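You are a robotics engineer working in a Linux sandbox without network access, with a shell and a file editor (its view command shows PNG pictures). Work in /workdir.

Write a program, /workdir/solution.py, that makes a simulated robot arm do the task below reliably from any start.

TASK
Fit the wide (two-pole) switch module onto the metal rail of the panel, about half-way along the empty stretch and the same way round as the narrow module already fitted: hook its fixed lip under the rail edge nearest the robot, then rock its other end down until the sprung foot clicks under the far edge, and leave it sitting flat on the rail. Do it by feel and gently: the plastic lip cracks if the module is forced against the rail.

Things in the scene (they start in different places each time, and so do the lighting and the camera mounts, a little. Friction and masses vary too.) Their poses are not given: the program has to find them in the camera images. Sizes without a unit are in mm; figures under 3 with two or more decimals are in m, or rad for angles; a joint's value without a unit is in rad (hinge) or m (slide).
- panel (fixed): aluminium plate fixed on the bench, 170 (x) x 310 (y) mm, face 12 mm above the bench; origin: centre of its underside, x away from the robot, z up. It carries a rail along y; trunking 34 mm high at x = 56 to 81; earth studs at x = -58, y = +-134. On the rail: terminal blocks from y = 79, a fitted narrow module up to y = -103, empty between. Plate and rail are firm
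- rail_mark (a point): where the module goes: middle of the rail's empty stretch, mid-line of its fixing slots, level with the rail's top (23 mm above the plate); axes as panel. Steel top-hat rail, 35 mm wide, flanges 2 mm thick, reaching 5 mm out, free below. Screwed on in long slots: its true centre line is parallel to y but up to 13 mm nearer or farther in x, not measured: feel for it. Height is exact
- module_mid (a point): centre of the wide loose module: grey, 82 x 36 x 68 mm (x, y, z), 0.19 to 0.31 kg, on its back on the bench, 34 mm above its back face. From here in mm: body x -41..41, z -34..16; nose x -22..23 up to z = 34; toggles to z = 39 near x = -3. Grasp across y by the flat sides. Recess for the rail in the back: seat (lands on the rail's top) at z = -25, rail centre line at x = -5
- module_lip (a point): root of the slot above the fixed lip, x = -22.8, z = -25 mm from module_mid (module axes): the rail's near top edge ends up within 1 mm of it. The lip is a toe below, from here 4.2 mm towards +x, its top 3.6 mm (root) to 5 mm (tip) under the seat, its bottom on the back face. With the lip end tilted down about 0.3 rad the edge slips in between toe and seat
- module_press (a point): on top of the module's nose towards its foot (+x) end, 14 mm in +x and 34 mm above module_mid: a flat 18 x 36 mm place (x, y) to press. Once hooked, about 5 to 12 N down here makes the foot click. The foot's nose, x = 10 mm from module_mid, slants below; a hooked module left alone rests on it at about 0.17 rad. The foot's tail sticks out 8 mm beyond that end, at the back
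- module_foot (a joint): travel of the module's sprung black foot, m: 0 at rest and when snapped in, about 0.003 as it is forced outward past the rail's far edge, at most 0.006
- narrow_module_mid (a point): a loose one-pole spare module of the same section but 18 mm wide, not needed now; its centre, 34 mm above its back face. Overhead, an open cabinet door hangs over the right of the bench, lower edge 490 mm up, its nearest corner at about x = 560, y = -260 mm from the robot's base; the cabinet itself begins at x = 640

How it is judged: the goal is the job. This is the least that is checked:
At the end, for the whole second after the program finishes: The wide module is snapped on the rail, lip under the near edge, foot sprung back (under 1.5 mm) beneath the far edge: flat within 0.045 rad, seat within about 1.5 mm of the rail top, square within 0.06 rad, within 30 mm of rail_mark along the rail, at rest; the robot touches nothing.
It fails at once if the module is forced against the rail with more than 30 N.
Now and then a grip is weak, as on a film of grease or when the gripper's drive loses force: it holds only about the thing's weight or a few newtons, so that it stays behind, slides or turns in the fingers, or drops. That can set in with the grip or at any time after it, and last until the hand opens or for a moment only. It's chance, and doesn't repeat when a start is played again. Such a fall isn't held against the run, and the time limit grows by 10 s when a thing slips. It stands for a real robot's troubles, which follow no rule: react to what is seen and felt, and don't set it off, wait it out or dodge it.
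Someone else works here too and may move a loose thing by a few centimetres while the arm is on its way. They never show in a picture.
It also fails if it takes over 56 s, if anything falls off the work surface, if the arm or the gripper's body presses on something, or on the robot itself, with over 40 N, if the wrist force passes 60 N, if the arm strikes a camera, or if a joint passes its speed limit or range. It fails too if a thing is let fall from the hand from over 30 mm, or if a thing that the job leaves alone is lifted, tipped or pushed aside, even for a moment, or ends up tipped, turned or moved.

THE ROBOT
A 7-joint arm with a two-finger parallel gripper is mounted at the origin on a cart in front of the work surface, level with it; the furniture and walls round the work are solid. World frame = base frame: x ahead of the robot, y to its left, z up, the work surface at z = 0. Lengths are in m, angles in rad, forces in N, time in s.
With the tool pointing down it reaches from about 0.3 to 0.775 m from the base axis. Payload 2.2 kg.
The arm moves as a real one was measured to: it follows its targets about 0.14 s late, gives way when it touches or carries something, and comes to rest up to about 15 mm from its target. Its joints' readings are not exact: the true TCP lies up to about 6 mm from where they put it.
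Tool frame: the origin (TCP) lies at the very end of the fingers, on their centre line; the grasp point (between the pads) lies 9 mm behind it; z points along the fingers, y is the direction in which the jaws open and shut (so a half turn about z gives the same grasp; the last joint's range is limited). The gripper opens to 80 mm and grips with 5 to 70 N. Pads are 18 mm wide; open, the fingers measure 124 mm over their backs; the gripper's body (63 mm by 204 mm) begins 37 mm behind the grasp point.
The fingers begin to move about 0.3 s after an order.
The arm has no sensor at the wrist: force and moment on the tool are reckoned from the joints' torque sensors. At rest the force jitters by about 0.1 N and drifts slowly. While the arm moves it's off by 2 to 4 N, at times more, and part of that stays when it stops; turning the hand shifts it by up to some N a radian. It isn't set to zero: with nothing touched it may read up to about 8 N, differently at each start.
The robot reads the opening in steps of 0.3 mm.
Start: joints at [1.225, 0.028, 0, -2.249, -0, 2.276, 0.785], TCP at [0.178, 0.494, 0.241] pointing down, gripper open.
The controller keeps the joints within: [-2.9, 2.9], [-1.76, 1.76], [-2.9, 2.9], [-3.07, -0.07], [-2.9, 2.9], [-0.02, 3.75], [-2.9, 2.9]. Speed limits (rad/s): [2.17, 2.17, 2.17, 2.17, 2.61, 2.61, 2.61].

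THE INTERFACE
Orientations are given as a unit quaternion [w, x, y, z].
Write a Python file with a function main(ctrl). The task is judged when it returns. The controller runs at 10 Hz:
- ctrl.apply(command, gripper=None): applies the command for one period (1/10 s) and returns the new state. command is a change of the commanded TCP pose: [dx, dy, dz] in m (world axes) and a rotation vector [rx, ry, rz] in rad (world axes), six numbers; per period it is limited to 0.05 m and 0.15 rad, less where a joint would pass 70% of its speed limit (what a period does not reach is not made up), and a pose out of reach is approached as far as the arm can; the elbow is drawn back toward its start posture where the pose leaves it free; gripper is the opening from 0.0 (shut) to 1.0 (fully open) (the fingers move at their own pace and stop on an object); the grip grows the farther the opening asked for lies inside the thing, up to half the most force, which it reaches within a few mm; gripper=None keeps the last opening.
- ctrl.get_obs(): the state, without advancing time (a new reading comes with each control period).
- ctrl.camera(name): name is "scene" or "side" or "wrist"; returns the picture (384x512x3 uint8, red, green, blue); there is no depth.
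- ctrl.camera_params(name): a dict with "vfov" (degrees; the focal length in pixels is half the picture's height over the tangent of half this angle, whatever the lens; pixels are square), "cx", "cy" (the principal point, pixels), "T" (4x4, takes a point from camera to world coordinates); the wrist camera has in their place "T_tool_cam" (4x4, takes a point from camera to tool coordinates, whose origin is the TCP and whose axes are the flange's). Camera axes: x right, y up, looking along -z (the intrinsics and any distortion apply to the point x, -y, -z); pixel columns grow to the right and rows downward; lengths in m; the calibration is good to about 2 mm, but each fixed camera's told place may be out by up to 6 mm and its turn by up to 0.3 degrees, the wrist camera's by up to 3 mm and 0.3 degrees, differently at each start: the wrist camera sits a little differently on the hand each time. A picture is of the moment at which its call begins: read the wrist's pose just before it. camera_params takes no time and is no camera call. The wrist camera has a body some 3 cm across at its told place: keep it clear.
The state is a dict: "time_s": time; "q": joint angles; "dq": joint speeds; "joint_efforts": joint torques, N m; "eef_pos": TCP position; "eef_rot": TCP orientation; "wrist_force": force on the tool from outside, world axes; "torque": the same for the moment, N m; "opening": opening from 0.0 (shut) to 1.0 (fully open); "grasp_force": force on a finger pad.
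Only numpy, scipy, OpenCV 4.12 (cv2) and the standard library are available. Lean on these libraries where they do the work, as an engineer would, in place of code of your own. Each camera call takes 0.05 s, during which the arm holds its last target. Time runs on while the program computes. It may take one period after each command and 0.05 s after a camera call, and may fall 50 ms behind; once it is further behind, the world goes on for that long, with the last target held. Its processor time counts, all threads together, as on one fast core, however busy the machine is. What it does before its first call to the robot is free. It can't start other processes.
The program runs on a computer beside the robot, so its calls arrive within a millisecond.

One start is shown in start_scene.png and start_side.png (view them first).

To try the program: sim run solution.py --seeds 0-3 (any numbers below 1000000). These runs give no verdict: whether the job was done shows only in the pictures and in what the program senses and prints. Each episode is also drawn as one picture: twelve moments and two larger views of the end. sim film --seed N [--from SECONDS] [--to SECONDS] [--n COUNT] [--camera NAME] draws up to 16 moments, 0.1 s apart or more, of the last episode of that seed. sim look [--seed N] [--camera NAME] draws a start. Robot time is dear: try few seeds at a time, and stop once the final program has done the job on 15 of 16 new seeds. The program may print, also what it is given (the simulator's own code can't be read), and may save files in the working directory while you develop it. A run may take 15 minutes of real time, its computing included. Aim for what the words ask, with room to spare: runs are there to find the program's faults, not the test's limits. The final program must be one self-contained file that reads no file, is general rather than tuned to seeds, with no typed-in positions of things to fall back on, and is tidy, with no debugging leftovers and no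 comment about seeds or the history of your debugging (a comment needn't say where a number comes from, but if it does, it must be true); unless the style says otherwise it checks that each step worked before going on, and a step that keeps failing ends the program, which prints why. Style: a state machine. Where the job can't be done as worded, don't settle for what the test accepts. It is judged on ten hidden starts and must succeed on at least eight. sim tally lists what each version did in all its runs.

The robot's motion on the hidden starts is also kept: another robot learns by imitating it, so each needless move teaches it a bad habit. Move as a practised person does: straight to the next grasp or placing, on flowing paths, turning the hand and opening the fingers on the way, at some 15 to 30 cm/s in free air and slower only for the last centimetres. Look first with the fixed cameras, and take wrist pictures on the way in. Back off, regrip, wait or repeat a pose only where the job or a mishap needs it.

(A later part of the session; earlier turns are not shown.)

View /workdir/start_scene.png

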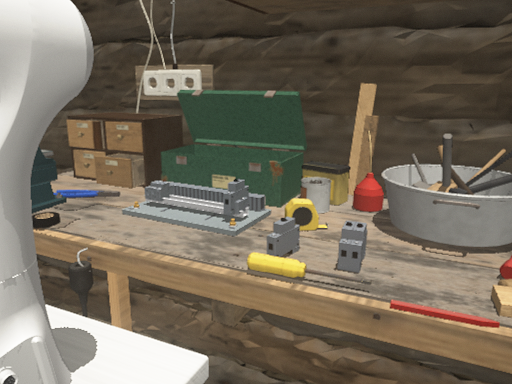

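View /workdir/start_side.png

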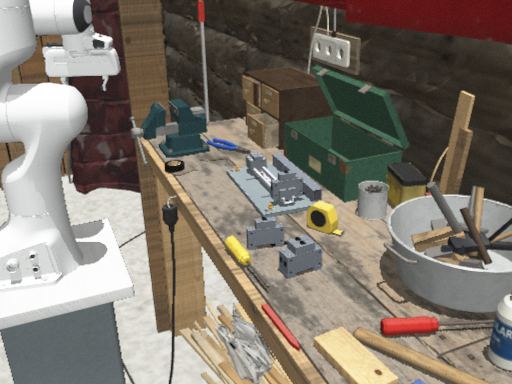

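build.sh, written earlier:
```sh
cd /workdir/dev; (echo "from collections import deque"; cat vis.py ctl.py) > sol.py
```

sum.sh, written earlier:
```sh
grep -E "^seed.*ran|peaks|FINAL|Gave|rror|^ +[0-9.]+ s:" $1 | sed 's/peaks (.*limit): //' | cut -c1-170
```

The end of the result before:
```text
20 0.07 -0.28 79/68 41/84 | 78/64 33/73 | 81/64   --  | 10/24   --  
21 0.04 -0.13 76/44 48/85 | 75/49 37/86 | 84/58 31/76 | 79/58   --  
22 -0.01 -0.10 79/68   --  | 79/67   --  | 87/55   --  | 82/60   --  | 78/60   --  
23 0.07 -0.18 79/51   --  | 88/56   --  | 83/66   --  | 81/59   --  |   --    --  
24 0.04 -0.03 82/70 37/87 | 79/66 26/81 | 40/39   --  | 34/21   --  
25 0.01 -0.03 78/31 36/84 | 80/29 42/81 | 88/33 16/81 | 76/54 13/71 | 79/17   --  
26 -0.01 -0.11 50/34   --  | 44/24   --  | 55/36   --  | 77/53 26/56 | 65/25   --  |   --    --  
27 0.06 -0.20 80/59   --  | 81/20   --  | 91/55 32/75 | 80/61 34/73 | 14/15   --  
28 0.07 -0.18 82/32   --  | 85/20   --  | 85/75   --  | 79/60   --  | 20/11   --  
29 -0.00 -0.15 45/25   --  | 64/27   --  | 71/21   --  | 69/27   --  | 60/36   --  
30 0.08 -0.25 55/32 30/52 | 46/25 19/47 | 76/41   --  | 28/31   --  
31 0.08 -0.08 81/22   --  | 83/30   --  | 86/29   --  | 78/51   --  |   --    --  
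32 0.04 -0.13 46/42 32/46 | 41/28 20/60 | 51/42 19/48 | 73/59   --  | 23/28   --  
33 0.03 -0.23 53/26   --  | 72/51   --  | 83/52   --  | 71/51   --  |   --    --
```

```bash
cd /workdir; cat dev/cfg.json; cat dev/build.sh dev/sum.sh; wc dev/vis.py dev/ctl.py; cat dev/vis.py
```

```bash
cd /workdir; cat dev/ctl.py | head -420
```

```bash
cd /workdir; cat dev/ctl.py | tail -n +421; cat dev/run.py; sim tally
```

```text
{"tag":3,"fault":{"0":["carry",0.6,0.48,0.25],"1":["carry",0.9,0.48,0.25],"7":["carry",0.4,0.48,0.25],"4":["carry",1.4,0.48,0.25]}}
cd /workdir/dev; (echo "from collections import Counter, deque"; cat vis.py ctl.py) > sol.py
grep -E "^seed.*ran|peaks|FINAL|Gave|rror|^ +[0-9.]+ s:" $1 | sed 's/peaks (.*limit): //' | cut -c1-170
  424  2928 21212 dev/vis.py
  701  3861 32955 dev/ctl.py
 1125  6789 54167 total
from functools import cached_property
from itertools import islice, product

import cv2
import numpy as np
from scipy.spatial.transform import Rotation

cv2.setNumThreads(1)
MM = 1e-3

# ---------------------------------------------------------------- poses


def pose(xyz=(0, 0, 0), rotvec=(0, 0, 0)):
    T = np.eye(4)
    T[:3, :3] = cv2.Rodrigues(np.array(rotvec, float))[0]
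    T[:3, 3] = xyz
    return T


def level_pose(xyz, yaw, tilt=0.0):
    """Pose with the given heading whose +x end is raised by tilt."""
    return pose(xyz, (0, 0, yaw)) @ pose(rotvec=(0, -tilt, 0))


def turned(T, step, count):
    """The pose turned about its z axis by up to count steps either way."""
    return [T @ pose(rotvec=(0, 0, step * i)) for i in range(-count, count + 1)]


def inv(T):
    return np.linalg.inv(T)


def move(T, points):
    return np.asarray(points) @ T[:3, :3].T + T[:3, 3]


def turn_between(A, B):
    """World rotation vector that takes the axes of A to those of B."""
    return Rotation.from_matrix(B[:3, :3] @ A[:3, :3].T).as_rotvec()


def distance(A, B):
    return np.linalg.norm(A[:3, 3] - B[:3, 3])


def heading(T):
    return np.arctan2(T[1, 0], T[0, 0])


def wrap(angle):
    return (angle + np.pi) % (2 * np.pi) - np.pi


HAND_DOWN = pose(rotvec=(np.pi, 0, 0))
HALF_TURN = pose(rotvec=(0, 0, np.pi))


# ---------------------------------------------------------------- shapes

class Shape:
    """Solid boxes (x0, x1, y0, y1, z0, z1) and marks on them, given in mm, with points along all their edges.
    A mark is (corners, shade): shade is 1 if it is darker than its surroundings, -1 if lighter."""

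    def __init__(self, boxes, marks=(), spacing=4.0):
        boxes = np.array(boxes, float).reshape(-1, 3, 2)
        self.low, self.high = boxes[..., 0] * MM, boxes[..., 1] * MM
        bits = np.array([[i >> 2 & 1, i >> 1 & 1, i & 1] for i in range(8)])
        corners = boxes[:, np.arange(3), bits]
        self.corners = corners * MM
        pairs = [(i, i | bit) for i in range(8) for bit in (1, 2, 4) if not i & bit]
        edges = [(c[i], c[j], np.zeros(3)) for c in corners for i, j in pairs]
        for outline, shade in marks:
            outline = np.array(outline, float)
            for a, b in zip(outline, np.roll(outline, 1, axis=0)):
                inward = outline.mean(0) - (a + b) / 2
                edges.append((a, b, shade * inward / np.linalg.norm(inward)))
        rows = []
        for a, b, darker in edges:
            length = np.linalg.norm(b - a)
            n = max(1, round(length / (spacing * 2 / 3 if darker.any() else spacing)))
            rows += [((a + (b - a) * (i + 0.5) / n) * MM, (b - a) / length, darker) for i in range(n)]
        rows = np.array(rows)
        self.points, self.tangents, self.darker = rows[self._not_seams(rows[:, 0])].transpose(1, 0, 2)

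    def _not_seams(self, points):
        """Drops edge points at which two boxes join flush or one lies inside another."""
        around = points[:, None] + 0.2 * MM * np.array([[i, j, k] for i in (-1, 1) for j in (-1, 1) for k in (-1, 1)])
        inside = ((around[:, :, None] > self.low) & (around[:, :, None] < self.high)).all(-1)
        filled = inside.any(-1).sum(-1)
        boxes_met = inside.any(1).sum(-1)
        return (filled < 8) & ~((filled == 4) & (boxes_met > 1))

    def depth_in(self, points):
        """How far each point lies inside the shape; negative outside."""
        return np.minimum(points[:, None] - self.low, self.high - points[:, None]).min(-1).max(-1)

    def hides(self, eye, points):
        """Which of the points lie behind or in this shape, seen from eye (all in the shape's axes)."""
        ray = (points - eye)[:, None] + 1e-12
        a, b = (self.low + 0.2 * MM - eye) / ray, (self.high - 0.2 * MM - eye) / ray
        enter, leave = np.minimum(a, b).max(-1), np.maximum(a, b).min(-1)
        return ((enter < leave) & (enter < 1) & (leave > 0)).any(-1)


def module_shape(poles, spacing):
    """The housing with its foot's tail and rivets and, for each pole, the toggle, two screw heads and two wire holes."""
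    w = 9 * len(poles)
    boxes = [(-41, 41, -w, w, -25, 16), (-22, 23, -w, w, 16, 34), (-41, -22.8, -w, w, -34, -25), (20, 41, -w, w, -34, -25),
             (-22.8, -18.6, -w, w, -34, -29.5)]
    square = np.array([(-1, -1), (-1, 1), (1, 1), (1, -1)])
    ring = [(np.cos(a), np.sin(a)) for a in np.arange(12) * np.pi / 6]
    tail = min(8, w - 3)
    marks = [([(45.6 + 4.4 * u, tail * v, -32.5) for u, v in square], 1)]
    for x, y, z in product((-34.5, 35), (-w, w), (-20, 8)):
        marks.append(([(x + 1.6 * u, y, z + 1.6 * v) for u, v in ring[::2]], 1))
    for y in poles:
        marks.append(([(-2.4 + 6.1 * u, y + 5 * v, 34) for u, v in square], 1))
        for end in (-1, 1):
            marks.append(([(32.2 * end + 2.9 * u, y + 2.9 * v, 16) for u, v in ring], -1))
            marks.append(([(41 * end, y + 4.3 * u, -4.4 + 5.6 * v) for u, v in square], 1))
    return Shape(boxes, marks, spacing)


WIDE, WIDE_OUTLINE, NARROW = module_shape((-9.2, 9.2), 3), module_shape((-9.2, 9.2), 5), module_shape((0,), 3)
PLATE_AND_TRUNKING = [(-85, 85, -155, 155, 0, 12), (56, 81, -140, 140, 12, 46)]
FITTED = Shape([(-37, 47, -122, -102, 26, 77), (-18, 29, -122, -102, 76, 97), (-25, 25, 79, 124, 26, 69)], spacing=100)
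PANEL = Shape(PLATE_AND_TRUNKING, spacing=6)
PANEL_BULK = Shape(PLATE_AND_TRUNKING + [(-55, 25, -121, -103, 12, 80), (-45, 5, 79, 122, 12, 66)], spacing=100)
RAIL_XS = np.arange(-70, 30, 0.5) * MM     # places across the panel at which the rail is looked for
SLOTS_Y = np.arange(-75, 51, 25)
RAIL_TOP, RAIL_FLOOR = 0.035, 0.022


def lowest_point(module):
    return move(module, WIDE.corners)[..., 2].min()


def fingers(gap):
    g = gap / MM / 2
    pair = [(-11, 11, g, g + 16, -20, 1), (-12, 12, g, g + 28, -50, -15)]
    return Shape(pair + [(x0, x1, -y1, -y0, z0, z1) for x0, x1, y0, y1, z0, z1 in pair], spacing=100)


# ---------------------------------------------------------------- pictures

BENCH_X, BENCH_Y = np.arange(0.36, 0.78, 0.005), np.arange(-0.46, 0.46, 0.005)
BENCH = np.stack(np.meshgrid(BENCH_X, BENCH_Y, [0.0], indexing="ij"), -1)[:, :, 0]

# Expected errors of a pose before an edge fit: along x, y, z and about them.
IN_HAND = (0.005, 0.004, 0.005, 0.02, 0.1, 0.02)
ANYHOW = (0.01, 0.01, 0.01, 0.2, 0.2, 0.2)
SEEN = 0.55     # share of a shape's points that must lie on edges in a sharp picture


def sample(image, pixels):
    pixels = pixels.astype(np.float32)
    return cv2.remap(image, pixels[..., 0], pixels[..., 1], cv2.INTER_LINEAR, borderMode=cv2.BORDER_REPLICATE)


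class View:
    """A picture with its camera pose. Grey things are told from the wooden bench by the ratio of blue to red, which shadows leave alone."""

    def __init__(self, image, params, camera_pose):
        self.pose = camera_pose
        self.eye = camera_pose[:3, 3]
        self.size = np.array(image.shape[1::-1])
        self.focal = image.shape[0] / 2 / np.tan(np.radians(params["vfov"]) / 2)
        self.centre = np.array([params["cx"], params["cy"]])
        red, green, blue = cv2.split(cv2.log(cv2.GaussianBlur(image.astype(np.float32), (3, 3), 0.6) + 6))
        self.light = green
        self.cool = blue - red
        pixels = self.project(BENCH[:60:3, ::3].reshape(-1, 3))
        pixels = pixels[self.shows(pixels)]
        wood = np.percentile(sample(self.cool, pixels[None]), 30) if len(pixels) else 0.0
        neutral = (green - (red + blue) / 2 < 0.12) & (self.cool < wood + 0.6)
        self.grey = np.clip((self.cool - np.float32(wood) - 0.07) / 0.12, 0, 1) * neutral

    def project(self, points):
        p = (points - self.eye) @ self.pose[:3, :3]
        depth = np.maximum(-p[..., 2:], 1e-3)
        return self.centre + self.focal * p[..., :2] * (1, -1) / depth

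    def at_height(self, pixel, z):
        ray = self.pose[:3, :3] @ np.r_[(pixel - self.centre) * (1, -1) / self.focal, -1]
        return self.eye + ray * (z - self.eye[2]) / ray[2]

    @cached_property
    def edge_field(self):
        """At each pixel the direction of the edge there, as the cosine and sine of twice its angle."""
        field = 0
        for channel, faint in ((self.light, 0.04), (self.grey, 0.15)):
            x, y = cv2.Sobel(channel, -1, 1, 0, scale=1 / 8), cv2.Sobel(channel, -1, 0, 1, scale=1 / 8)
            size = x * x + y * y + faint ** 2
            field = field + cv2.merge([(x * x - y * y) / size, 2 * x * y / size])
        return field

    def shows(self, pixels, margin=2):
        return ((pixels > margin) & (pixels < self.size - 1 - margin)).all(-1)

    def pixels_per_metre(self, point):
        return self.focal / np.linalg.norm(point - self.eye)


def match_silhouette(views, shape, guesses, reach, pixel=2.5 * MM):
    """Slides each guessed pose over the bench by up to reach; returns the best (contrast, pose): grey inside the outline less grey around it."""
    steps = np.arange(-reach, reach + 1e-6, pixel)
    shifts = np.stack(np.meshgrid(steps, steps, [0.0]), -1)[:, :, 0]
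    middle = guesses[0][:3, 3]
    radius = np.linalg.norm(shape.corners, axis=-1).max()
    scores = np.zeros((len(guesses),) + shifts.shape[:2])
    for view in views:
        zoom = min(1.0, 1 / (pixel * view.pixels_per_metre(middle)))
        centre = view.project(middle)
        offsets = (view.project(middle + shifts) - centre) * zoom
        half = int(1.2 * radius * view.pixels_per_metre(middle) * zoom) + 4
        slack = min(int(np.abs(offsets).max()) + 1, 60)
        warp = np.c_[np.eye(2) * zoom, half + slack - centre * zoom]
        crop = cv2.warpAffine(view.grey, warp, (2 * (half + slack) + 1,) * 2, borderValue=0.5)
        for score, T in zip(scores, guesses):
            mask = np.zeros((2 * half + 1,) * 2, np.uint8)
            for box in (view.project(move(T, shape.corners)) - centre) * zoom + half:
                cv2.fillConvexPoly(mask, cv2.convexHull(np.int32(box * 16)), 1, shift=4)
            ring = cv2.dilate(mask, np.ones((5, 5), np.uint8)) - mask
            rim = mask - cv2.erode(mask, np.ones((5, 5), np.uint8))
            template = np.float32((mask / max(mask.sum(), 1) + rim / max(rim.sum(), 1)) / 2 - ring / max(ring.sum(), 1))
            score += sample(cv2.matchTemplate(crop, template, cv2.TM_CCORR), offsets + slack) / len(views)
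    best = np.unravel_index(scores.argmax(), scores.shape)
    return scores[best], pose(shifts[best[1:]]) @ guesses[best[0]]


def grey_in_all(views, heights):
    """Map over the bench of the places that look grey at these heights from every camera."""
    return np.mean([np.min([sample(v.grey, v.project(BENCH + (0, 0, z))) for v in views], 0) for z in heights], 0)


def find_panel(views):
    filled = cv2.blur(grey_in_all(views, (0.006,)) - grey_in_all(views, (0.09,)), (55, 29))
    T = pose(BENCH[np.unravel_index(filled.argmax(), filled.shape)])
    for turn, reach, pixel in ((0.1, 0.08, 5 * MM), (0.03, 0.04, 3 * MM), (0.01, 0.01, 2.5 * MM)):
        contrast, T = match_silhouette(views, PANEL_BULK, turned(T, turn, 5), reach, pixel)
    return contrast, T


def find_loose_modules(views, panel):
    """Upright module-like things on the bench, as (pose, contrast of the wide shape, contrast of the narrow shape)."""
    solid = grey_in_all(views, (0.012, 0.028, 0.044))
    standing = cv2.blur(solid, (5, 11)) - cv2.blur(solid, (21, 25))
    standing[(np.abs(move(inv(panel), BENCH)[..., :2]) < (0.105, 0.19)).all(-1)] = 0
    found = []
    for _ in range(5):
        at = np.unravel_index(standing.argmax(), standing.shape)
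        if standing[at] < 0.1:
            break
        guesses = turned(pose(BENCH[at] + (0, 0, 0.034)), 0.2, 7)
        (wide, T), (narrow, _) = [match_silhouette(views, shape, guesses, 0.025) for shape in (WIDE, NARROW)]
        found.append((T, wide, narrow))
        standing[np.linalg.norm(BENCH - BENCH[at], axis=-1) < 0.06] = 0
    return found


def visible(view, shape, T, screens):
    """Which of the shape's edge points the picture shows: not hidden by itself or the screens, nor too foreshortened."""
    world = move(T, shape.points)
    rays = (world - view.eye) @ T[:3, :3]
    rays /= np.linalg.norm(rays, axis=1, keepdims=True)
    end_on = np.abs((rays * shape.tangents).sum(1)) > 0.96
    edge_on = shape.darker.any(1) & (np.abs((rays * np.cross(shape.tangents, shape.darker)).sum(1)) < 0.2)
    seen = view.shows(view.project(world), 4) & ~end_on & ~edge_on
    for solid, at in [(shape, T), *screens]:
        back = inv(at)
        seen[seen] = ~solid.hides(move(back, view.eye), move(back, world[seen]))
    return seen


def fit_edges(view, shape, T, freedom, radii, screens=()):
    """Pulls a shape's edges onto the picture's. freedom: expected error in x, y, z and about them, in the shape's axes.
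    Returns the pose and the share of its points that lie on an edge."""
    freedom = np.array(freedom, float)
    state = np.zeros(6)
    seen = visible(view, shape, T, screens)
    points, tangents, darker = shape.points[seen], shape.tangents[seen], shape.darker[seen]
    if len(points) < 20:
        return T, 0.0
    marked = darker.any(1)
    for radius in radii:
        pixels = view.project(move(T, points))
        along = view.project(move(T, points + MM * tangents)) - pixels
        normals = along[:, ::-1] * (1, -1) / (np.linalg.norm(along, axis=1, keepdims=True) + 1e-9)
        side = np.sign(((view.project(move(T, points + MM * darker)) - pixels) * normals).sum(1, keepdims=True))
        steps = np.arange(-radius - 1, radius + 1.01, 0.5)
        strip = pixels[:, None] + steps[:, None] * normals[:, None]
        light, grey = [a[:, 4:] - a[:, :-4] for a in (sample(view.light, strip), sample(view.grey, strip))]
        strength = np.where(marked[:, None], 1.5 * np.tanh(-2 * side * light).clip(0),
                            np.abs(grey) + np.tanh(3 * np.abs(light)) * (0.7 if radius < 5 else 0.3))
        steps = steps[2:-2]
        peak = (strength * (1 - 0.3 * (steps / radius) ** 2)).argmax(1)
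        top = strength[np.arange(len(peak)), peak]
        hump = np.maximum(strength - 0.6 * top[:, None], 0) * (np.abs(steps - steps[peak, None]) < 1.6) + 1e-9
        offset = hump @ steps / hump.sum(1)
        jacobian = np.stack([((view.project(move(T @ pose(d[:3], d[3:]), points)) - pixels) * normals).sum(1) for d in np.diag(freedom) * 0.01], 1) * 100
        change = np.zeros(6)
        for _ in range(4):
            weight = np.minimum(top, 1) ** 2 / (1 + ((offset - jacobian @ change) / (0.3 * radius)) ** 2) ** 2
            weighted = jacobian.T * weight / (0.5 * radius) ** 2
            change = np.linalg.solve(weighted @ jacobian + np.eye(6), weighted @ offset - state)
        state += change
        T = T @ pose((change * freedom)[:3], (change * freedom)[3:])
    found = (np.abs(offset - jacobian @ change) < 1) & (top > np.where(marked, 0.4, 0.15))
    return T, np.average(found, weights=1 + marked)


def fit_resting(view, shape, T, screens):
    """Edge fit of a module at rest. One that lies flat on the bench is kept flat."""
    axis = np.abs(T[2, :3]).argmax()
    up = np.eye(3)[axis] * np.sign(T[2, axis])
    if T[2, :3] @ up < 0.985 or lowest_point(T) > 0.007:
        return fit_edges(view, shape, T, ANYHOW, (8, 6, 4, 3, 2, 2), screens)
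    flat = T @ pose(rotvec=np.cross(up, T[2, :3]))
    along_up = up != 0
    return fit_edges(view, shape, flat, np.r_[np.where(along_up, 0.004, 0.01), np.where(along_up, 0.1, 0.001)], (8, 6, 4, 3, 2, 2), screens)


def match_edges(view, shape, guesses, reach, pixel=2 * MM):
    """Slides each guessed pose sideways by up to reach to where its edges best meet the picture's; returns (score, pose) for each."""
    middle = np.mean([T[:3, 3] for T in guesses], 0)
    centre, zoom = view.project(middle), 1 / (pixel * view.pixels_per_metre(middle))
    half, slack = round(0.075 / pixel), round(reach / pixel)
    warp = np.c_[np.eye(2) * zoom, half + slack - centre * zoom]
    crop = cv2.warpAffine(cv2.GaussianBlur(view.edge_field, (0, 0), 0.9 / zoom), warp, (2 * (half + slack) + 1,) * 2)
    matches = []
    for T in guesses:
        seen = ~shape.hides(move(inv(T), view.eye), shape.points)
        pixels = view.project(move(T, shape.points[seen]))
        along = (view.project(move(T, (shape.points + MM * shape.tangents)[seen])) - pixels) @ (1, 1j)
        cells = np.rint((pixels - centre) * zoom + half).astype(int).clip(0, 2 * half)
        template = np.zeros((2 * half + 1,) * 2, np.complex64)
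        np.add.at(template, (cells[:, 1], cells[:, 0]), -along ** 2 / (np.abs(along) + 1e-9) / np.abs(along).sum())
        _, score, _, at = cv2.minMaxLoc(cv2.matchTemplate(crop, template[..., None].view(np.float32), cv2.TM_CCORR))
        place = view.at_height(view.project(T[:3, 3]) + (np.array(at) - slack) / zoom, T[2, 3])
        matches.append((score, pose(place - T[:3, 3]) @ T))
    return matches


def best_of(matches, count):
    return [T for _, T in sorted(matches, key=lambda match: -match[0])[:count]]


def best_fit(fits):
    return max(fits, key=lambda fit: fit[1])


def rail_evidence(view, panel, screens):
    """For each of RAIL_XS, how much it looks like the rail's centre line: an edge on either side and dark slots along the floor."""

    def strip(z, ys):
        world = move(panel, np.stack(np.meshgrid(RAIL_XS, ys * MM, [z], indexing="ij"), -1)[:, :, 0])
        pixels = view.project(world)
        seen = view.shows(pixels)
        for solid, at in screens:
            back, coarse = inv(at), world[::8]
            hidden = solid.hides(move(back, view.eye), move(back, coarse.reshape(-1, 3))).reshape(coarse.shape[:2])
            seen &= cv2.dilate(np.uint8(hidden), np.ones((3, 3), np.uint8)).repeat(8, 0) == 0
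        return sample(view.light, pixels), seen / np.maximum(seen.sum(1, keepdims=True), 10)

    def shifted(a, mm):
        return np.roll(a, -round(2 * mm), 0)

    light, weight = strip(RAIL_TOP, np.arange(-90, 70, 3))
    edge = (np.tanh(4 * np.abs(shifted(light, 1) - shifted(light, -1))) * weight).sum(1)
    light, weight = strip(RAIL_FLOOR, (SLOTS_Y[:, None] + np.arange(-5, 6, 2.5)).ravel())
    darker = np.minimum(shifted(light, 4.5), shifted(light, -4.5)) - np.maximum(shifted(light, 1.5), shifted(light, -1.5))
    slots = (np.tanh(3 * darker).clip(0) * weight).sum(1)
    score = (shifted(edge, 17.5) + shifted(edge, -17.5) + 2 * slots) / 4
    return np.convolve(score, [0.25, 0.5, 0.25], "same") * (np.abs(RAIL_XS + 0.02) < 0.028)


def way_round(view, module):
    """Positive if the module's foot is at the +x end of this pose: the dark toggles lie off centre, towards the lip."""
    spots = np.stack(np.meshgrid([-7, -6, 6, 7], [-11, -9, -7, 7, 9, 11], [34]), -1)[:, :, 0] * MM
    light = sample(view.light, view.project(move(module, spots)))
    return np.median(light[:, 2:]) - np.median(light[:, :2])


def foot_travel(view, module):
    """How far the black tail stands out beyond its resting place."""
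    xs = np.arange(44, 59, 0.25)
    strip = np.stack(np.meshgrid(xs, [-6, -5, -4, 4, 5, 6], [-32.5]), -1)[:, :, 0] * MM
    light = sample(view.light, view.project(move(module, strip))).mean(0)
    return (xs[2 + (light[4:] - light[:-4]).argmax()] - 50) * MM


def search_fallen(view, near, panel, screens, others):
    """Looks around a place for the wide module lying on any of its faces, or leaning; returns (pose, quality)."""

    def laid(place, turn):
        floor = 0.025 if (np.abs(move(inv(panel), place)[:2]) < (0.085, 0.155)).all() else 0.0
        return pose((*place[:2], floor - move(turn, WIDE.corners)[..., 2].min())) @ turn

    def possible(T):
        in_the_open = visible(view, WIDE_OUTLINE, T, screens).sum() > 0.75 * visible(view, WIDE_OUTLINE, T, []).sum()
        apart = all(shape.depth_in(move(inv(at), T[None, :3, 3])) < -0.008 for shape, at in others)
        return apart and in_the_open and view.shows(view.project(T[:3, 3]), 25)

    faces = [pose(rotvec=np.pi / 2 * np.array(axis)) for axis in ((0, 0, 0), (1, 0, 0), (-1, 0, 0), (0, 1, 0), (0, -1, 0))]
    leans = [pose(rotvec=0.35 * np.array(axis)) for axis in ((1, 0, 0), (-1, 0, 0), (0, 1, 0), (0, -1, 0))]
    places = [near + (x, y, 0) for x, y in product((-0.1, 0, 0.1), (-0.11, 0, 0.11))]
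    best = (None, 0.0)
    for rests in (faces, [lean @ face for lean, face in product(leans, faces[:3])]):
        turns = [pose(rotvec=(0, 0, yaw)) @ rest for rest in rests for yaw in np.arange(24) * np.pi / 12]
        rough = []
        for place in places:
            rough += match_edges(view, WIDE_OUTLINE, [laid(place, turn) for turn in turns], 0.06, 3 * MM)
        fine = []
        for T in islice(filter(possible, best_of(rough, 400)), 40):
            turn = pose(-T[:3, 3]) @ T
            guesses = [laid(T[:3, 3], pose(rotvec=(0, 0, yaw)) @ turn @ flip) for yaw in (-0.1, 0, 0.1) for flip in (np.eye(4), HALF_TURN)]
            fine += match_edges(view, WIDE, guesses, 0.012)
        fits = [fit_resting(view, WIDE, T, screens) for T in best_of(fine, 40)]
        best = best_fit([best] + [fit for fit in fits if possible(fit[0])])
        if best[1] > SEEN + 0.05:
            break
    return best
```

```text


# ---------------------------------------------------------------- arm

DT = 0.1
LAG = np.array([0.24, 0.24, 0.28, 0.25, 0.25, 0.25])    # s from an order until the tool is there, along and about x, y, z
STIFFNESS = 1000.0      # N/m, roughly, with which the arm gives way
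PICTURE_AGE = 0.008     # s by which the middle of a picture's exposure is earlier than its call
FULL_OPENING = 0.08
SPEED = 0.27            # m/s in free air
MID_YAW = 0.785         # the hand's yaw, from the arm's own direction, with the last joint in mid range


def difference(A, B):
    return np.r_[B[:3, 3] - A[:3, 3], turn_between(A, B)]


def offset(T, change):
    moved = pose(rotvec=change[3:]) @ T
    moved[:3, 3] = T[:3, 3] + change[:3]
    return moved


def raised(T, height):
    return pose((0, 0, height)) @ T


def bearing(T):
    return np.arctan2(T[1, 3], T[0, 3])


def wrist_turn(tool):
    """About how far the last joint is from mid range with the tool so."""
    return wrap(heading(tool) - bearing(tool) - MID_YAW)


def within_wrist_range(tool):
    """The last joint has its limits, and a hand that points too far away from the base would straighten the wrist."""
    outward = tool[:2, 2] @ (np.cos(bearing(tool)), np.sin(bearing(tool)))
    return abs(wrist_turn(tool)) < 2.6 and outward < max(1.8 * np.linalg.norm(tool[:2, 3]) - 0.62, 0.12)


def pointing_down(tool, height):
    return level_pose((*tool[:2, 3], height), heading(tool)) @ HAND_DOWN


def leg_between(A, B):
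    """Shift, tilt and yaw that take the tool from A to B, the yaw going the way round that the last joint allows."""
    yaw = wrist_turn(B) - wrist_turn(A) + bearing(B) - bearing(A)
    return np.r_[B[:3, 3] - A[:3, 3], turn_between(A, pose(rotvec=(0, 0, -yaw)) @ B), yaw]


def along_leg(A, leg):
    return offset(offset(A, leg[:6]), np.array([0, 0, 0, 0, 0, leg[6]]))


class Failure(Exception):
    """Ends the program; its text says why."""


class Arm:
    """Follows target poses, with feedback that makes up for the joints' friction and sag."""

    def __init__(self, ctrl):
        self.ctrl = ctrl
        self.read(ctrl.get_obs())
        self.velocity = np.zeros(6)
        self.command = self.pictured = self.tool
        self.orders = deque([(self.time - DT, self.tool)], maxlen=6)
        self.trim = np.zeros(6)
        self.opening = FULL_OPENING
        self.period = DT
        self.speed = 0.0
        self.lead = deque([self.tool] * 4, maxlen=4)

    def read(self, obs):
        self.time = obs["time_s"]
        self.tool = pose(obs["eef_pos"], Rotation.from_quat(obs["eef_rot"], scalar_first=True).as_rotvec())
        self.force = np.array(obs["wrist_force"])
        self.gap = obs["opening"] * FULL_OPENING
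        self.grip_force = obs["grasp_force"]

    @property
    def target(self):
        return self.orders[-1][1]

    def error(self):
        """From the tool to where, given the arm's lag, it should be by now."""
        times = [time for time, _ in self.orders]
        errors = np.array([difference(self.tool, T) for _, T in self.orders])
        return np.array([np.interp(self.time - lag, times, errors[:, i]) for i, lag in enumerate(LAG)])

    def send(self, target, error):
        limit = np.repeat((0.04, 0.1), 3)
        self.trim = np.clip(self.trim + 0.25 * error, -limit, limit)
        change = difference(self.command, offset(target, self.trim + 0.35 * error))
        change /= max(1, np.linalg.norm(change[:3]) / 0.048, np.linalg.norm(change[3:]) / 0.14)
        self.command = offset(self.command, change)
        time, tool = self.time, self.tool
        self.read(self.ctrl.apply(change, self.opening / FULL_OPENING))
        self.velocity = difference(tool, self.tool) / max(self.time - time, DT)
        self.orders.append((self.time - DT, target))
        self.period = DT

    def step(self, target, error=None):
        """One period straight towards target. The caller may put its own error in place of the position error."""
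        self.send(target, self.error() if error is None else error)
        self.halt()

    def halt(self):
        """Lets the present target stand."""
        self.speed = 0.0
        self.lead.extend([self.target] * 4)

    def rebase(self):
        """Takes the tool's present pose as the target, without changing the command."""
        self.trim = difference(self.tool, self.command)
        self.orders = deque([(self.time - DT, self.tool)], maxlen=6)
        self.halt()

    def follow(self, lead):
        """One period behind a leading pose, averaged over the last few so that corners and stops are rounded."""
        self.lead.append(lead)
        self.send(offset(lead, np.mean([difference(lead, T) for T in self.lead], 0)), self.error())

    def wait(self, seconds):
        self.speed = 0.0
        for _ in range(round(seconds / DT)):
            self.follow(self.lead[-1])

    def travel(self, route, speed=SPEED):
        """Steps through the poses that route() gives, asked anew each period. Yields the length of way left."""
        start, index, share = self.lead[-1], 0, 0.0
        while True:
            poses = [start] + route()
            legs = [leg_between(A, B) for A, B in zip(poses, poses[1:])]
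            lengths = [max(np.linalg.norm(leg[:3]), 0.28 * np.linalg.norm(leg[3:]), 1e-6) for leg in legs]
            left = max(sum(lengths[index:]) - share * lengths[index], 0)
            self.speed = min(speed, self.speed + 0.1, np.sqrt(0.02 ** 2 + 0.45 * left))
            way = share * lengths[index] + self.speed * self.period
            while way > lengths[index] and index < len(legs) - 1:
                way -= lengths[index]
                index += 1
            share = min(way / lengths[index], 1.0)
            self.follow(along_leg(poses[index], share * legs[index]))
            error = self.error()
            if np.linalg.norm(error[:3]) > 0.05 or np.linalg.norm(error[3:]) > 0.4:
                raise Failure("the arm cannot follow its path")
            if left < 1e-6 and distance(self.target, poses[-1]) < 2 * MM:
                return
            yield left

    def go(self, *poses, speed=SPEED):
        for _ in self.travel(lambda: list(poses), speed):
            pass

    def look(self, name="wrist"):
        """Takes a picture; pictured is then the tool's pose in it."""
        params = self.ctrl.camera_params(name)
        self.read(self.ctrl.get_obs())
        image = self.ctrl.camera(name)
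        self.period = DT + 0.05
        self.pictured = offset(self.tool, -PICTURE_AGE * self.velocity)
        return View(image, params, self.pictured @ params["T_tool_cam"] if name == "wrist" else np.array(params["T"]))


# ---------------------------------------------------------------- the job

GRASP = pose((0.003, 0, 0.003)) @ HAND_DOWN     # the tool in the module's axes, camera on the foot's side
LIP = np.array([-22.8, 0, -25]) * MM
MODULE_WIDTH, NOSE_LENGTH = 0.036, 0.045
RAIL_HALF_WIDTH = 0.0175
MARK_Y = -0.012         # middle of the rail's empty stretch, on the panel
PANEL_VIEW = (-0.08, -0.02, 0.22)       # where, in the panel's axes, the hand passes it on the way to the module
HOOK_TILT = 0.33
LEAD_IN = 0.011         # the rail's edge is to meet the seat this far from the lip's root
BUMP = 12.0             # N that end a move through free air


HAND_BODY = np.array(list(product((-0.032, 0, 0.032), np.linspace(-0.102, 0.102, 17), (-0.046, -0.07))))


def finger_backs(gap):
    return np.array([(x, side * (gap / 2 + 0.012 + 0.28 * z), -z) for x, side, z in product((-0.01, 0.01), (-1, 1), np.arange(0, 0.04, 0.006))])


def lying_grasps(up):
    """Ways to take a module that lies on a side or an end, given the upward direction in its axes: (tool pose in its axes,
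    width between the fingers, tilt of the hand at which the module is near enough upright to settle on its back)."""
    if up[2] < -0.5:
        return []
    on_side = abs(up[1]) > abs(up[0])
    up = np.sign(up) * ((0, 1, 0) if on_side else (1, 0, 0))
    nose = np.array([0, 0, 1.0])
    grasps = []
    for lean, rise, camera_sides in ((0.35, 0.004, (1, -1)), (0.1, 0.009, (1,))):
        frame = np.eye(4)
        frame[:3] = np.c_[nose, np.cross(up, nose), up, rise * up + 0.032 * nose if on_side else 0.022 * up + 0.004 * nose]
        tool = frame @ pose(rotvec=(0, lean, 0)) @ HAND_DOWN @ pose((0, 0, 0.009))
        for side in camera_sides:
            grasps.append((tool if side > 0 else tool @ HALF_TURN, NOSE_LENGTH if on_side else MODULE_WIDTH, side * (1.32 - lean)))
    return grasps


class Job:
    """The state machine: each state is a method that returns the next one, or None when the job is done."""

    def __init__(self, ctrl):
        self.arm = Arm(ctrl)
        self.tries = Counter()
        self.panel = self.module = self.spare = None
        self.rail_votes = np.zeros(len(RAIL_XS))
        self.rail_nudge = 0.0       # correction of the rail's place from feeling it
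        self.via = []               # poses to pass on the way to the module
        self.grasp_on, self.grasp_width, self.standing_tilt = GRASP, MODULE_WIDTH, 0.0
        self.held = self.first_held = None
        self.first_grip = 0.0
        self.lifted_from = None     # the module's pose before it was lifted
        self.in_sight = False
        self.foot = None
        self.rest_force = self.arm.force

    def retry(self, state, why, limit=3):
        print(f"{self.arm.time:.1f} s: {why}")
        self.tries[why] += 1
        if self.tries[why] > limit:
            raise Failure(why)
        return state

    # ------------------------------------------------------------ where things are

    def rail_found(self):
        return self.rail_votes.max() > 0.6

    def rail(self):
        """The panel's axes moved across to the rail's centre line."""
        x = RAIL_XS[self.rail_votes.argmax()] if self.rail_votes.any() else 0.0
        return self.panel @ pose((x + self.rail_nudge, 0, 0))

    def rail_edge(self):
        return self.rail() @ pose((-RAIL_HALF_WIDTH, MARK_Y, RAIL_TOP))

    def at_rail(self, tilt, back, up):
        """Tool pose with the module tilted about the rail's near edge, its lip drawn back along the seat and lifted."""
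        return self.rail_edge() @ level_pose((0, 0, up), 0, tilt) @ pose(-LIP - (back, 0, 0)) @ inv(self.held)

    def seating(self, module):
        """Where the rail's near edge lies from the lip's root, in the module's axes; the module's tilt; its skew to the rail."""
        edge = move(inv(module), self.rail_edge()[:3, 3]) - LIP
        return edge, np.arcsin(module[2, 0]), np.linalg.norm(module[:3, 1] - self.panel[:3, 1])

    def on_near_edge(self, module):
        """Whether the seat rests on the rail's near edge with the lip in front of it or under it."""
        edge, tilt, _ = self.seating(module)
        return -0.005 < edge[0] < 0.019 and abs(edge[1]) < 0.1 and abs(edge[2]) < 0.006 and -0.06 < tilt < 0.6

    def seated(self, module):
        edge, tilt, skew = self.seating(module)
        return (np.abs(edge) < (0.004, 0.028, 0.006)).all() and abs(tilt) < 0.035 and skew < 0.05

    def obstacles(self):
        return [(PANEL, self.panel), (FITTED, self.rail())] + ([(NARROW, self.spare)] if self.spare is not None else [])

    def clearance(self, tool, points):
        """Least distance of points on the hand from the panel, its parts and the spare module."""
        return -max(shape.depth_in(move(inv(at) @ tool, points)).max() for shape, at in self.obstacles())

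    def opening_for(self, tool):
        """As wide as is useful, but narrower if a finger would come close to a neighbour."""
        for play in (0.026, 0.02, 0.015):
            if self.clearance(tool, finger_backs(self.grasp_width + play)) > 0.005:
                break
        return self.grasp_width + play

    # ------------------------------------------------------------ looking

    def screens(self):
        return [(fingers(self.arm.gap), self.arm.pictured), (FITTED, self.rail())]

    def see_panel(self, view, screens=()):
        screens = [*self.screens(), *screens]
        T, radii = self.panel, (6, 4, 2, 2)
        if not self.rail_found():
            T, radii = match_silhouette([view], PANEL_BULK, turned(T, 0.03, 5), 0.06, 4 * MM)[1], (14, 10, 6, 3, 2)
        T, quality = fit_edges(view, PANEL, T, (0.01, 0.02, 0.005, 0.003, 0.003, 0.05), radii, screens)
        if quality > 0.75:
            self.panel = level_pose(T[:3, 3], heading(T))
            self.rail_votes += rail_evidence(view, T, screens)
        return quality

    def fit_standing(self, view, shape, places):
        """The best fit of a module upright on the bench at or near one of the places."""
        fits = [(np.eye(4), 0.0)]
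        for T in places:
            if view.shows(view.project(move(T, shape.corners))).all():
                _, T = match_silhouette([view], shape, turned(T, 0.15, 5), 0.06)
                fits.append(fit_resting(view, shape, T, self.screens()))
        return best_fit(fits)

    def see_module(self, view):
        """Follows the resting module; if it stands on the bench, also finds it when it has been moved or mistaken for the spare."""
        enough = SEEN - 0.6 * min(np.linalg.norm(self.arm.velocity[:3]), 0.25)      # motion blurs the edges
        standing = self.module[2, 2] > 0.995 and lowest_point(self.module) < 0.007
        T, quality = fit_resting(view, WIDE, self.module, self.screens()) if self.in_sight else (self.module, 0.0)
        if standing:
            places = [] if self.spare is None else [self.spare]
            if quality < SEEN + 0.05:
                places.append(self.module)
                T, quality = best_fit([(T, quality), self.fit_standing(view, WIDE, places)])
            spare, spare_quality = self.fit_standing(view, NARROW, places)
            if distance(spare, T) < 0.025 and spare_quality < quality + 0.08:
                spare_quality = 0.0
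            if spare_quality > enough:
                if distance(spare, T) < 0.025:
                    quality = 0.0
                if distance(spare, self.module) < 0.025:
                    self.module = places[0]
                self.spare = spare
        self.in_sight = quality > enough
        if self.in_sight:
            from_above = standing and view.eye[2] > 0.22
            self.module = T @ HALF_TURN if from_above and way_round(view, T) < -0.3 else T
        return quality

    def search_near(self, view, T, freedom):
        """Finds the module after it has slid or turned a little between the fingers."""
        fit = fit_edges(view, WIDE, T, freedom, (10, 6, 3, 2, 2), self.screens())
        if fit[1] > SEEN + 0.1:
            return fit
        guesses = [raised(T, dz) @ pose(rotvec=(0, a, 0)) for a in np.arange(-0.45, 0.46, 0.15) for dz in (-0.024, -0.016, -0.008, 0, 0.008)]
        starts = best_of(match_edges(view, WIDE, guesses, 0.024), 6)
        return best_fit([fit] + [fit_edges(view, WIDE, start, freedom, (8, 6, 4, 3, 2, 2), self.screens()) for start in starts])

    def see_held(self):
        view = self.arm.look()
        T, quality = self.search_near(view, self.arm.pictured @ self.held, IN_HAND)
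        self.in_sight = quality > SEEN
        if self.in_sight:
            self.held, self.foot = inv(self.arm.pictured) @ T, foot_travel(view, T)
        self.module = self.arm.pictured @ self.held
        return view

    # ------------------------------------------------------------ feeling

    def hand_empty(self):
        return self.arm.gap < MODULE_WIDTH - 0.004

    def grip_fading(self):
        return self.arm.grip_force < max(0.88 * self.first_grip, 20)

    def slipped(self):
        slip = difference(np.eye(4), self.held @ inv(self.first_held))
        return not self.in_sight or self.grip_fading() or np.linalg.norm(slip[:3]) > 0.005 or np.linalg.norm(slip[3:]) > 0.14

    def load(self):
        """Force on the hand from contact, in the panel's axes."""
        return (self.arm.force - self.rest_force) @ self.panel[:3, :3]

    def bumped(self, limit):
        """Whether the force has jumped; while it has not, its slow drift is followed."""
        jump = np.linalg.norm(self.load())
        if jump < limit:
            self.rest_force = self.rest_force + (self.arm.force - self.rest_force) * 0.3 / (1 + (jump / 3) ** 2)
        return jump >= limit

    def press_step(self, target, forward, down):
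        """One period with the push on the rail held at the given forces; forward None leaves that direction to the target."""
        axes, error, load = self.panel[:3, :3], self.arm.error(), self.load()
        local = error[:3] @ axes
        if forward is not None:
            local[0] = np.clip(1.5 * (forward + load[0]) / STIFFNESS, -0.012, 0.007)
        local[2] = np.clip(1.5 * (load[2] - down) / STIFFNESS, -0.007, 0.012)
        self.arm.step(target, np.r_[axes @ local, error[3:]])

    def lower(self, goal):
        """Moves down to goal, but stops if the module lands or is lost first."""
        self.rest_force = self.arm.force
        for _ in self.arm.travel(lambda: [goal], 0.06):
            if self.hand_empty() or self.bumped(4):
                break
        self.arm.halt()

    def close_hand(self):
        """Returns whether the fingers have closed firmly on something of the expected width."""
        arm = self.arm
        self.rest_force, arm.opening = arm.force, 0.0
        for _ in range(11):
            arm.wait(DT)
            if arm.grip_force > 30:
                break
        self.first_grip = arm.grip_force
        return arm.grip_force > 20 and abs(arm.gap - self.grasp_width) < 0.004

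    def open_hand(self, opening):
        """Takes the load off the module while the fingers get going, so that the arm does not spring when they let go."""
        arm = self.arm
        arm.opening = opening
        for _ in range(12):
            if arm.grip_force > 1 and not self.hand_empty():
                self.press_step(arm.target, 0, 1)
            else:
                arm.step(arm.target, np.zeros(6))
            if arm.gap > opening - 0.008:
                break
        arm.rebase()

    # ------------------------------------------------------------ states of the plain job

    def survey(self):
        """Find the panel and the two loose modules with the fixed cameras."""
        views = [self.arm.look("scene"), self.arm.look("side")]
        contrast, self.panel = find_panel(views)
        found = sorted(find_loose_modules(views, self.panel), key=lambda f: -max(f[1:]))
        if contrast < 0.25 or not found:
            return self.retry(self.survey, "the fixed cameras do not show the panel and a module", 1)
        found = found[:1] + [f for f in found if distance(f[0], found[0][0]) > 0.05][:1]
        found.sort(key=lambda f: f[2] - f[1])
        self.module, self.spare = found[0][0], found[1][0] if len(found) > 1 else None
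        self.via = [level_pose(move(self.panel, PANEL_VIEW), heading(self.panel) + 0.2) @ HAND_DOWN]
        return self.approach
```

```text

    def approach(self):
        """Swing over to the module and come down around it, taking wrist pictures of the panel and the module on the way."""
        arm, via, self.via = self.arm, self.via, []
        standoff = np.clip(distance(arm.target, self.module @ self.grasp_on), 0.05, 0.11)
        missed = 0

        def route():
            goal = self.module @ self.grasp_on
            return via + [goal @ pose((0, 0, -standoff)), goal]

        for tick, left in enumerate(arm.travel(route)):
            arm.opening = self.opening_for(self.module @ self.grasp_on)
            if left > 0.08:
                self.rest_force = arm.force
            elif self.bumped(BUMP):
                return self.retry(self.locate, "the hand met something on the way down", 2)
            if tick % 2:
                continue
            if np.linalg.norm(arm.tool[:2, 3] - self.module[:2, 3]) < 0.16:
                before = self.module
                self.see_module(arm.look())
                missed = 0 if self.in_sight else missed + 1
                if 0.02 < left < 0.075 and missed > 1:
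                    return self.retry(self.locate, "the module is not where it was expected")
                change = difference(before, self.module)
                if left < 0.08 and (np.linalg.norm(change[:2]) > 0.01 or np.linalg.norm(change[3:]) > 0.2):
                    arm.halt()
                    self.via = [arm.target @ pose((0, 0, -0.04))]
                    return self.retry(self.approach, "the module has been moved")
            elif np.linalg.norm(arm.tool[:2, 3] - move(self.panel, PANEL_VIEW)[:2]) < 0.08:
                self.see_panel(arm.look())
        return self.grasp if self.grasp_on is GRASP else self.stand_up

    def grasp(self):
        """Close on the module's flat sides and see how it sits in the hand."""
        arm = self.arm
        closed = self.close_hand()
        self.held = inv(arm.tool) @ self.module
        self.held[1, 3] = 0
        self.see_held()
        self.first_held = self.held
        if not closed or self.slipped():
            return self.retry(self.let_go, "the grip is not good", 4)
        if self.on_near_edge(self.module):
            edge, _, skew = self.seating(self.module)
            return self.hook if abs(edge[1]) < 0.02 and skew < 0.06 else self.unhook
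        return self.carry

    def carry(self):
        """Lift the module over its neighbours and bring it, lip end tilted down, to just above the rail's near edge."""
        arm = self.arm
        start = self.lifted_from = self.module
        from_mark = move(inv(self.rail_edge()), start[:3, 3])
        nearby = abs(from_mark[1]) < 0.06 and abs(from_mark[0]) < 0.08 and self.seating(start)[2] < 0.5 and self.rail_found()
        lift = raised(arm.target, 0.035 if nearby else max(0.14 - start[2, 3], 0.02))
        aside = pose(self.panel[:3, 1] * np.clip(from_mark[1], -0.1, 0.1))

        def route():
            over = [aside @ self.at_rail(0.2, LEAD_IN, 0.1), self.at_rail(HOOK_TILT, LEAD_IN, 0.085)]
            return [lift, *([self.at_rail(HOOK_TILT, LEAD_IN, 0.04)] if nearby else over), self.at_rail(HOOK_TILT, LEAD_IN, 0.009)]

        for tick, left in enumerate(arm.travel(route, 0.1 if nearby else SPEED)):
            if self.hand_empty():
                self.module = arm.tool @ self.held
                return self.retry(self.locate, "the module has left the hand")
            if left > 0.03 and tick > 6:
                self.rest_force = arm.force
            elif self.bumped(BUMP if left > 0.03 else 6):
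                return self.touch if left <= 0.03 else self.retry(self.put_back, "the module is caught on something")
            if tick % 2 or self.grip_fading():
                view = self.see_held()
                if self.slipped() and np.linalg.norm(self.module[:2, 3] - start[:2, 3]) < 0.015 and left > 0.04:
                    return self.retry(self.put_back, "the grip gives way as the module is lifted", 4)
                if 0.015 < left < 0.16:
                    self.see_panel(view, [(WIDE, self.module)])
                if left < 0.05 and not self.rail_found():
                    return self.retry(self.carry, "the rail has not been seen", 1)
        return self.touch

    def touch(self):
        """Lower until the seat is felt to meet the rail's edge."""
        arm = self.arm
        touching = False
        for up in np.arange(0.007, -0.0111, -0.002):
            touching = self.bumped(2.5) and self.load()[2] > 2.2
            if touching or self.hand_empty():
                break
            arm.step(self.at_rail(HOOK_TILT, LEAD_IN, up))
        self.see_held()
        if self.slipped():
            return self.retry(self.let_go, "the module has slipped in the fingers", 4)
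        if touching and self.on_near_edge(self.module):
            return self.hook
        too_high = self.seating(self.module)[0][2] < 0
        self.rail_nudge += -0.007 if too_high else 0.005
        return self.retry(self.carry, "the seat did not meet the rail's edge")

    def hook(self):
        """Slide forward with the seat pressed lightly on the edge until the edge is felt at the root of the lip."""
        arm = self.arm
        along = self.module[:3, 0]
        recent = deque(maxlen=5)
        for tick in range(40):
            to_go = self.seating(arm.tool @ self.held)[0][0]
            push = -(arm.force - self.rest_force) @ along
            recent.append(to_go)
            if push > 4 and to_go < 0.003 or push > 6 and len(recent) == 5 and np.ptp(recent) < 0.4 * MM:
                break
            if to_go > 0.003 and push < 6:
                self.press_step(pose(along * 0.002) @ arm.target, None, 3)
            else:
                self.press_step(arm.target, 7, 3)
            if tick % 3 == 2:
                self.see_held()
                if self.slipped():
                    return self.retry(self.let_go, "the module has slipped in the fingers", 4)
            if to_go < -0.008:
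                break
        if not (push > 4 and -0.005 < to_go < 0.005):
            self.rail_nudge += np.clip(0.0015 - to_go, -0.006, 0.006)
            return self.retry(self.unhook, "the lip did not go under the edge")
        return self.rock

    def rock(self):
        """Turn about the lip, keeping it pushed home, and press the foot end down until the foot has sprung in."""
        arm = self.arm
        base, turned, level_for = arm.target, 0.0, 0
        pivot = self.panel.copy()
        pivot[:3, 3] = move(base @ self.held, LIP)
        for tick in range(45):
            aim = self.seating(arm.target @ self.held)[1]
            turned += np.clip(aim + 0.005, 0, 0.025 if aim > 0.06 else 0.013)
            level_for += aim < 0.003
            down = 4 if aim > 0.24 else min(8 + 0.6 * level_for, 14)
            self.press_step(pivot @ level_pose((0, 0, 0), 0, -turned) @ inv(pivot) @ base, 4 if aim > 0.12 else 2, down)
            if tick % 3 == 2 or aim < 0.02:
                self.see_held()
                if self.slipped():
                    return self.retry(self.let_go, "the module has slipped in the fingers", 4)
                if self.seating(self.module)[1] < 0.02 and (abs(self.foot) < 0.8 * MM or level_for > 10):
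                    break
        return self.release

    def release(self):
        self.open_hand(MODULE_WIDTH + 0.02)
        return self.inspect

    def inspect(self):
        """Rise clear and check that the module sits flat on the rail with its foot sprung back."""
        arm = self.arm
        clear, feet = arm.target @ pose((0, 0, -0.06)), []

        def look():
            view = arm.look()
            T, quality = self.search_near(view, self.module, ANYHOW)
            if quality > SEEN:
                self.module = T
                feet.append(abs(foot_travel(view, T)))
            return quality > SEEN

        for tick, _ in enumerate(arm.travel(lambda: [clear])):
            if tick in (1, 3):
                look()
        arm.wait(0.3)
        self.in_sight = look()
        if self.in_sight and min(feet) < 1.2 * MM and self.seated(self.module):
            print(f"{arm.time:.1f} s: the module is on the rail")
            return None
        return self.retry(self.plan_grasp if self.in_sight else self.locate, "the module has not snapped on", 2)

    # ------------------------------------------------------------ states for mishaps

    def unhook(self):
        """Draw the lip out from under the edge, so that the module can be lifted."""
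        back = pose(-self.module[:3, 0] * LEAD_IN) @ self.arm.target
        for _ in self.arm.travel(lambda: [back], 0.03):
            if np.linalg.norm(self.load()) > BUMP + 4:
                return self.retry(self.release, "the module does not come off the rail", 1)
        self.see_held()
        return self.carry

    def put_back(self):
        """Stop lifting and, if the module has come along, lower it to where it was."""
        arm = self.arm
        arm.halt()
        if (arm.target @ self.held)[2, 3] - self.lifted_from[2, 3] > 0.015:
            for _ in range(4):
                if not self.hand_empty():
                    arm.wait(DT)
            if not self.hand_empty():
                self.see_held()
                self.lower(raised(arm.tool, lowest_point(self.lifted_from) - lowest_point(self.module) - 0.003))
        self.module = self.lifted_from if self.hand_empty() else arm.tool @ self.held
        return self.let_go

    def let_go(self):
        """Open the hand, let the module settle and, if it is still between the fingers, take it afresh."""
        arm = self.arm
        self.open_hand(MODULE_WIDTH + 0.018)
        arm.wait(0.2)
        T, quality = self.search_near(arm.look(), self.module, ANYHOW)
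        if quality < SEEN:
            return self.locate
        self.module, self.in_sight = T, True
        if self.seated(T):
            return self.inspect
        way = inv(arm.tool) @ T @ GRASP
        if abs(way[1, 3]) > 0.007 or way[1, 1] < 0.98 or T[2, 2] < 0.8:
            return self.plan_grasp
        arm.go(T @ GRASP, speed=0.12)
        return self.grasp

    def locate(self):
        """Rise, and search the wrist picture for the module in every position that it can rest in."""
        arm = self.arm
        why = "the module cannot be found"
        near = np.array([min(self.module[0, 3], self.panel[0, 3] - 0.08), self.module[1, 3] + (0, 0.15, -0.3)[self.tries[why]], 0])
        self.module = pose(near)
        arm.halt()
        arm.opening = max(arm.opening, MODULE_WIDTH + 0.026)
        up = [pointing_down(arm.target, 0.15)] if arm.target[2, 3] < 0.13 else []
        arm.go(*up, level_pose(near + (-0.03, 0, 0.2), 0.0, 0.15) @ HAND_DOWN)
        arm.wait(0.3)
        T, quality = search_fallen(arm.look(), near, self.panel, self.screens(), self.obstacles())
        if quality < SEEN:
            return self.retry(self.locate, why, 2)
        self.module, self.in_sight = T, True
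        self.tries[why] = 0
        return self.plan_grasp

    def plan_grasp(self):
        """Choose the plain grasp if the module stands so that it can be had, or else one by which to stand it up."""
        arm, module = self.arm, self.module
        if module[2, 2] > 0.8:
            options = [(GRASP, MODULE_WIDTH, 0.0), (GRASP @ HALF_TURN, MODULE_WIDTH, 0.0)]
        else:
            options = sorted(lying_grasps(module[2, :3]), key=lambda o: abs(o[2]) + 0.2 * abs(wrist_turn(module @ o[0]) - MID_YAW))
        for self.grasp_on, self.grasp_width, self.standing_tilt in options:
            tool = module @ self.grasp_on
            if within_wrist_range(tool) and self.clearance(tool, np.vstack([HAND_BODY, finger_backs(self.grasp_width + 0.015)])) > 0:
                self.via = [arm.target @ pose((0, 0, -0.04))] if arm.target[2, 3] < module[2, 3] + 0.045 else []
                if tool[2, 2] > -0.99 and abs(wrist_turn(tool) - wrist_turn(arm.target)) > 0.5:
                    self.via.append(pointing_down(tool, tool[2, 3] + 0.15))
                return self.approach
        raise Failure("the module has come to lie where the hand cannot take it")

    def stand_up(self):
        """Lift the fallen or reversed module and set it down on its back in front of the panel.
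        The hand yaws only while it points down and then tilts sideways, which keeps the wrist from straightening."""
        arm, tilt = self.arm, self.standing_tilt
        if not self.close_hand():
            self.open_hand(self.grasp_width + 0.02)
            return self.retry(self.locate, "the grip is not good", 4)
        self.held = inv(arm.tool) @ self.module
        place = self.panel @ pose((-0.135, MARK_Y, 0))
        down = level_pose(place[:3, 3], bearing(place) + np.pi / 2 + 0.1 * tilt, tilt) @ HAND_DOWN
        down = raised(down, -lowest_point(down @ self.held))
        over = pointing_down(down, 0.16)
        for route, speed in (([raised(arm.target, 0.05), pointing_down(arm.target, 0.16), over], SPEED),
                             ([raised(down, 0.05), raised(down, 0.012)], 0.15)):
            for _ in arm.travel(route.copy, speed):
                if arm.gap < self.grasp_width - 0.004:
                    self.module = arm.tool @ self.held
                    return self.retry(self.locate, "the module has left the hand")
        self.lower(raised(down, -0.01))
        self.open_hand(FULL_OPENING)
        set_down = arm.tool @ self.held
        self.module, self.in_sight = level_pose((*set_down[:2, 3], 0.034), heading(set_down)), False
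        arm.go(raised(arm.target, 0.02) @ pose((0, 0, -0.04)), over, speed=0.15)
        return self.retry(self.plan_grasp, "the module had to be stood up", 2)


def main(ctrl):
    job = Job(ctrl)
    state = job.survey
    try:
        while state is not None:
            state = state()
    except Failure as why:
        print(f"Gave up: {why}")
import sys, pickle, numpy as np, traceback, os, json
np.set_printoptions(precision=1,suppress=True,linewidth=200)
src=open('/workdir/dev/sol.py').read(); G={'__name__':'sol'}; exec(compile(src,'sol.py','exec'),G)
CFG=json.load(open('/workdir/dev/cfg.json'))
SEEDS=json.load(open('/workdir/dev/seeds.json'))
J=G['Job']; S={'state':None,'t0':0,'fired':None}
def dbg(*a): print('%.1f'%S['job'].arm.time,*a)
def wrap(name,after=None,state=False):
    f=getattr(J,name)
    def g(self,*a,**k):
        S['job']=self
        if state: dbg(name.upper()); S['state']=name; S['t0']=self.arm.time
        r=f(self,*a,**k)
        if after: after(self,r)
        return r
    setattr(J,name,g)
D=G['difference']; inv=G['inv']
def seat(j,M):
    e,t,s=j.seating(M); return '%s tilt %.3f skew %.3f'%(e*1e3,t,s)
for n in 'survey approach carry touch hook rock release unhook put_back let_go plan_grasp stand_up'.split():
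    if hasattr(J,n): wrap(n,state=True)
wrap('locate',lambda j,r:dbg('located',j.module[:3,3]*1e3,j.module[2,:3]*100,'%.2f'%G['heading'](j.module)),True)
wrap('grasp',lambda j,r:dbg('grasp',D(inv(j.grasp_on),j.held)*1e3),True)
wrap('inspect',lambda j,r:dbg('FINAL',seat(j,j.module)),True)
wrap('see_panel',lambda j,q:dbg('panel q%.2f'%q,j.rail_edge()[:3,3]*1e3))
wrap('see_module',lambda j,q:dbg('module q%.2f'%q,j.module[:3,3]*1e3,'%.2f'%G['heading'](j.module),'err',D(j.arm.tool,j.module@j.grasp_on)*1e3,'open %.0f'%(j.arm.opening*1e3)))
wrap('see_held',lambda j,r:dbg('held',j.in_sight,D(np.eye(4),j.held@inv(j.first_held))*1e3 if j.first_held is not None else '','grip %.1f foot %.1f'%(j.arm.grip_force,(j.foot or 0)*1e3)))
wrap('press_step',lambda j,r:dbg('  press',seat(j,j.arm.tool@j.held),'F',j.load()))
class Rec:
    def __init__(s,c): s.c=c; s.log=[]; s.pics=[]; s.armed=True
    def apply(s,c,g=None):
        f=CFG.get('fault',{}).get(str(SEEDS.get(str(int(s.pics[0][2].sum())))))
        if f and S['state']:
            t=S['job'].arm.time
            if S['fired'] is None and S['state']==f[0] and t-S['t0']>=f[1]: S['fired']=t; dbg('FAULT')
            if S['fired'] is not None and s.armed:
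                if g>0.3 or t-S['fired']>=f[3]: s.armed=False
                else: g=f[2]
        o=s.c.apply(c,g); s.log.append((o,np.array(c),g,S['state'])); return o
    def get_obs(s): return s.c.get_obs()
    def camera_params(s,n): return s.c.camera_params(n)
    def camera(s,n):
        o=s.c.get_obs(); im=s.c.camera(n); s.pics.append((n,o,im,s.c.camera_params(n))); return im
def main(ctrl):
    r=Rec(ctrl)
    try: G['main'](r)
    except Exception: print(traceback.format_exc())
    finally:
        k=int(r.pics[0][2].sum())*100+CFG.get('tag',0); print('LOG',k); j=S['job']
        pickle.dump((r.log,r.pics),open('/workdir/dev/d/r_%d.pkl'%k,'wb'))
        pickle.dump((j.module,j.panel,j.rail(),j.spare),open('/workdir/dev/d/j_%d.pkl'%k,'wb'))
version 1, dev/p0.py: 2 runs, on seeds 0-1; peak wrist force 0 N, highest fall 0 mm, largest shift of a thing to be left alone 0 mm
version 2, dev/p0.py: 12 runs, on seeds 2-13; peak wrist force 0 N, highest fall 0 mm, largest shift of a thing to be left alone 0 mm
version 3, dev/p1.py: 1 runs, on seeds 0; peak wrist force 1 N, highest fall 0 mm, largest shift of a thing to be left alone 0 mm
version 4, dev/run.py: 11 runs, on seeds 0-10; peak wrist force 19 N, highest fall 0 mm, largest shift of a thing to be left alone 0 mm
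version 5, dev/run.py: 3 runs, on seeds 3,6,9; peak wrist force 10 N, highest fall 0 mm, largest shift of a thing to be left alone 0 mm
version 6, dev/run.py: 20 runs, on seeds 0-2,4-5,7,20-33; peak wrist force 16 N, highest fall 781 mm, largest shift of a thing to be left alone 22 mm
version 7, dev/run.py: 14 runs, on seeds 0-1,4-5,7,21,26,29-30,32; peak wrist force 60 N, highest fall 84 mm, largest shift of a thing to be left alone 0 mm
The program as it stands hasn't run.
```

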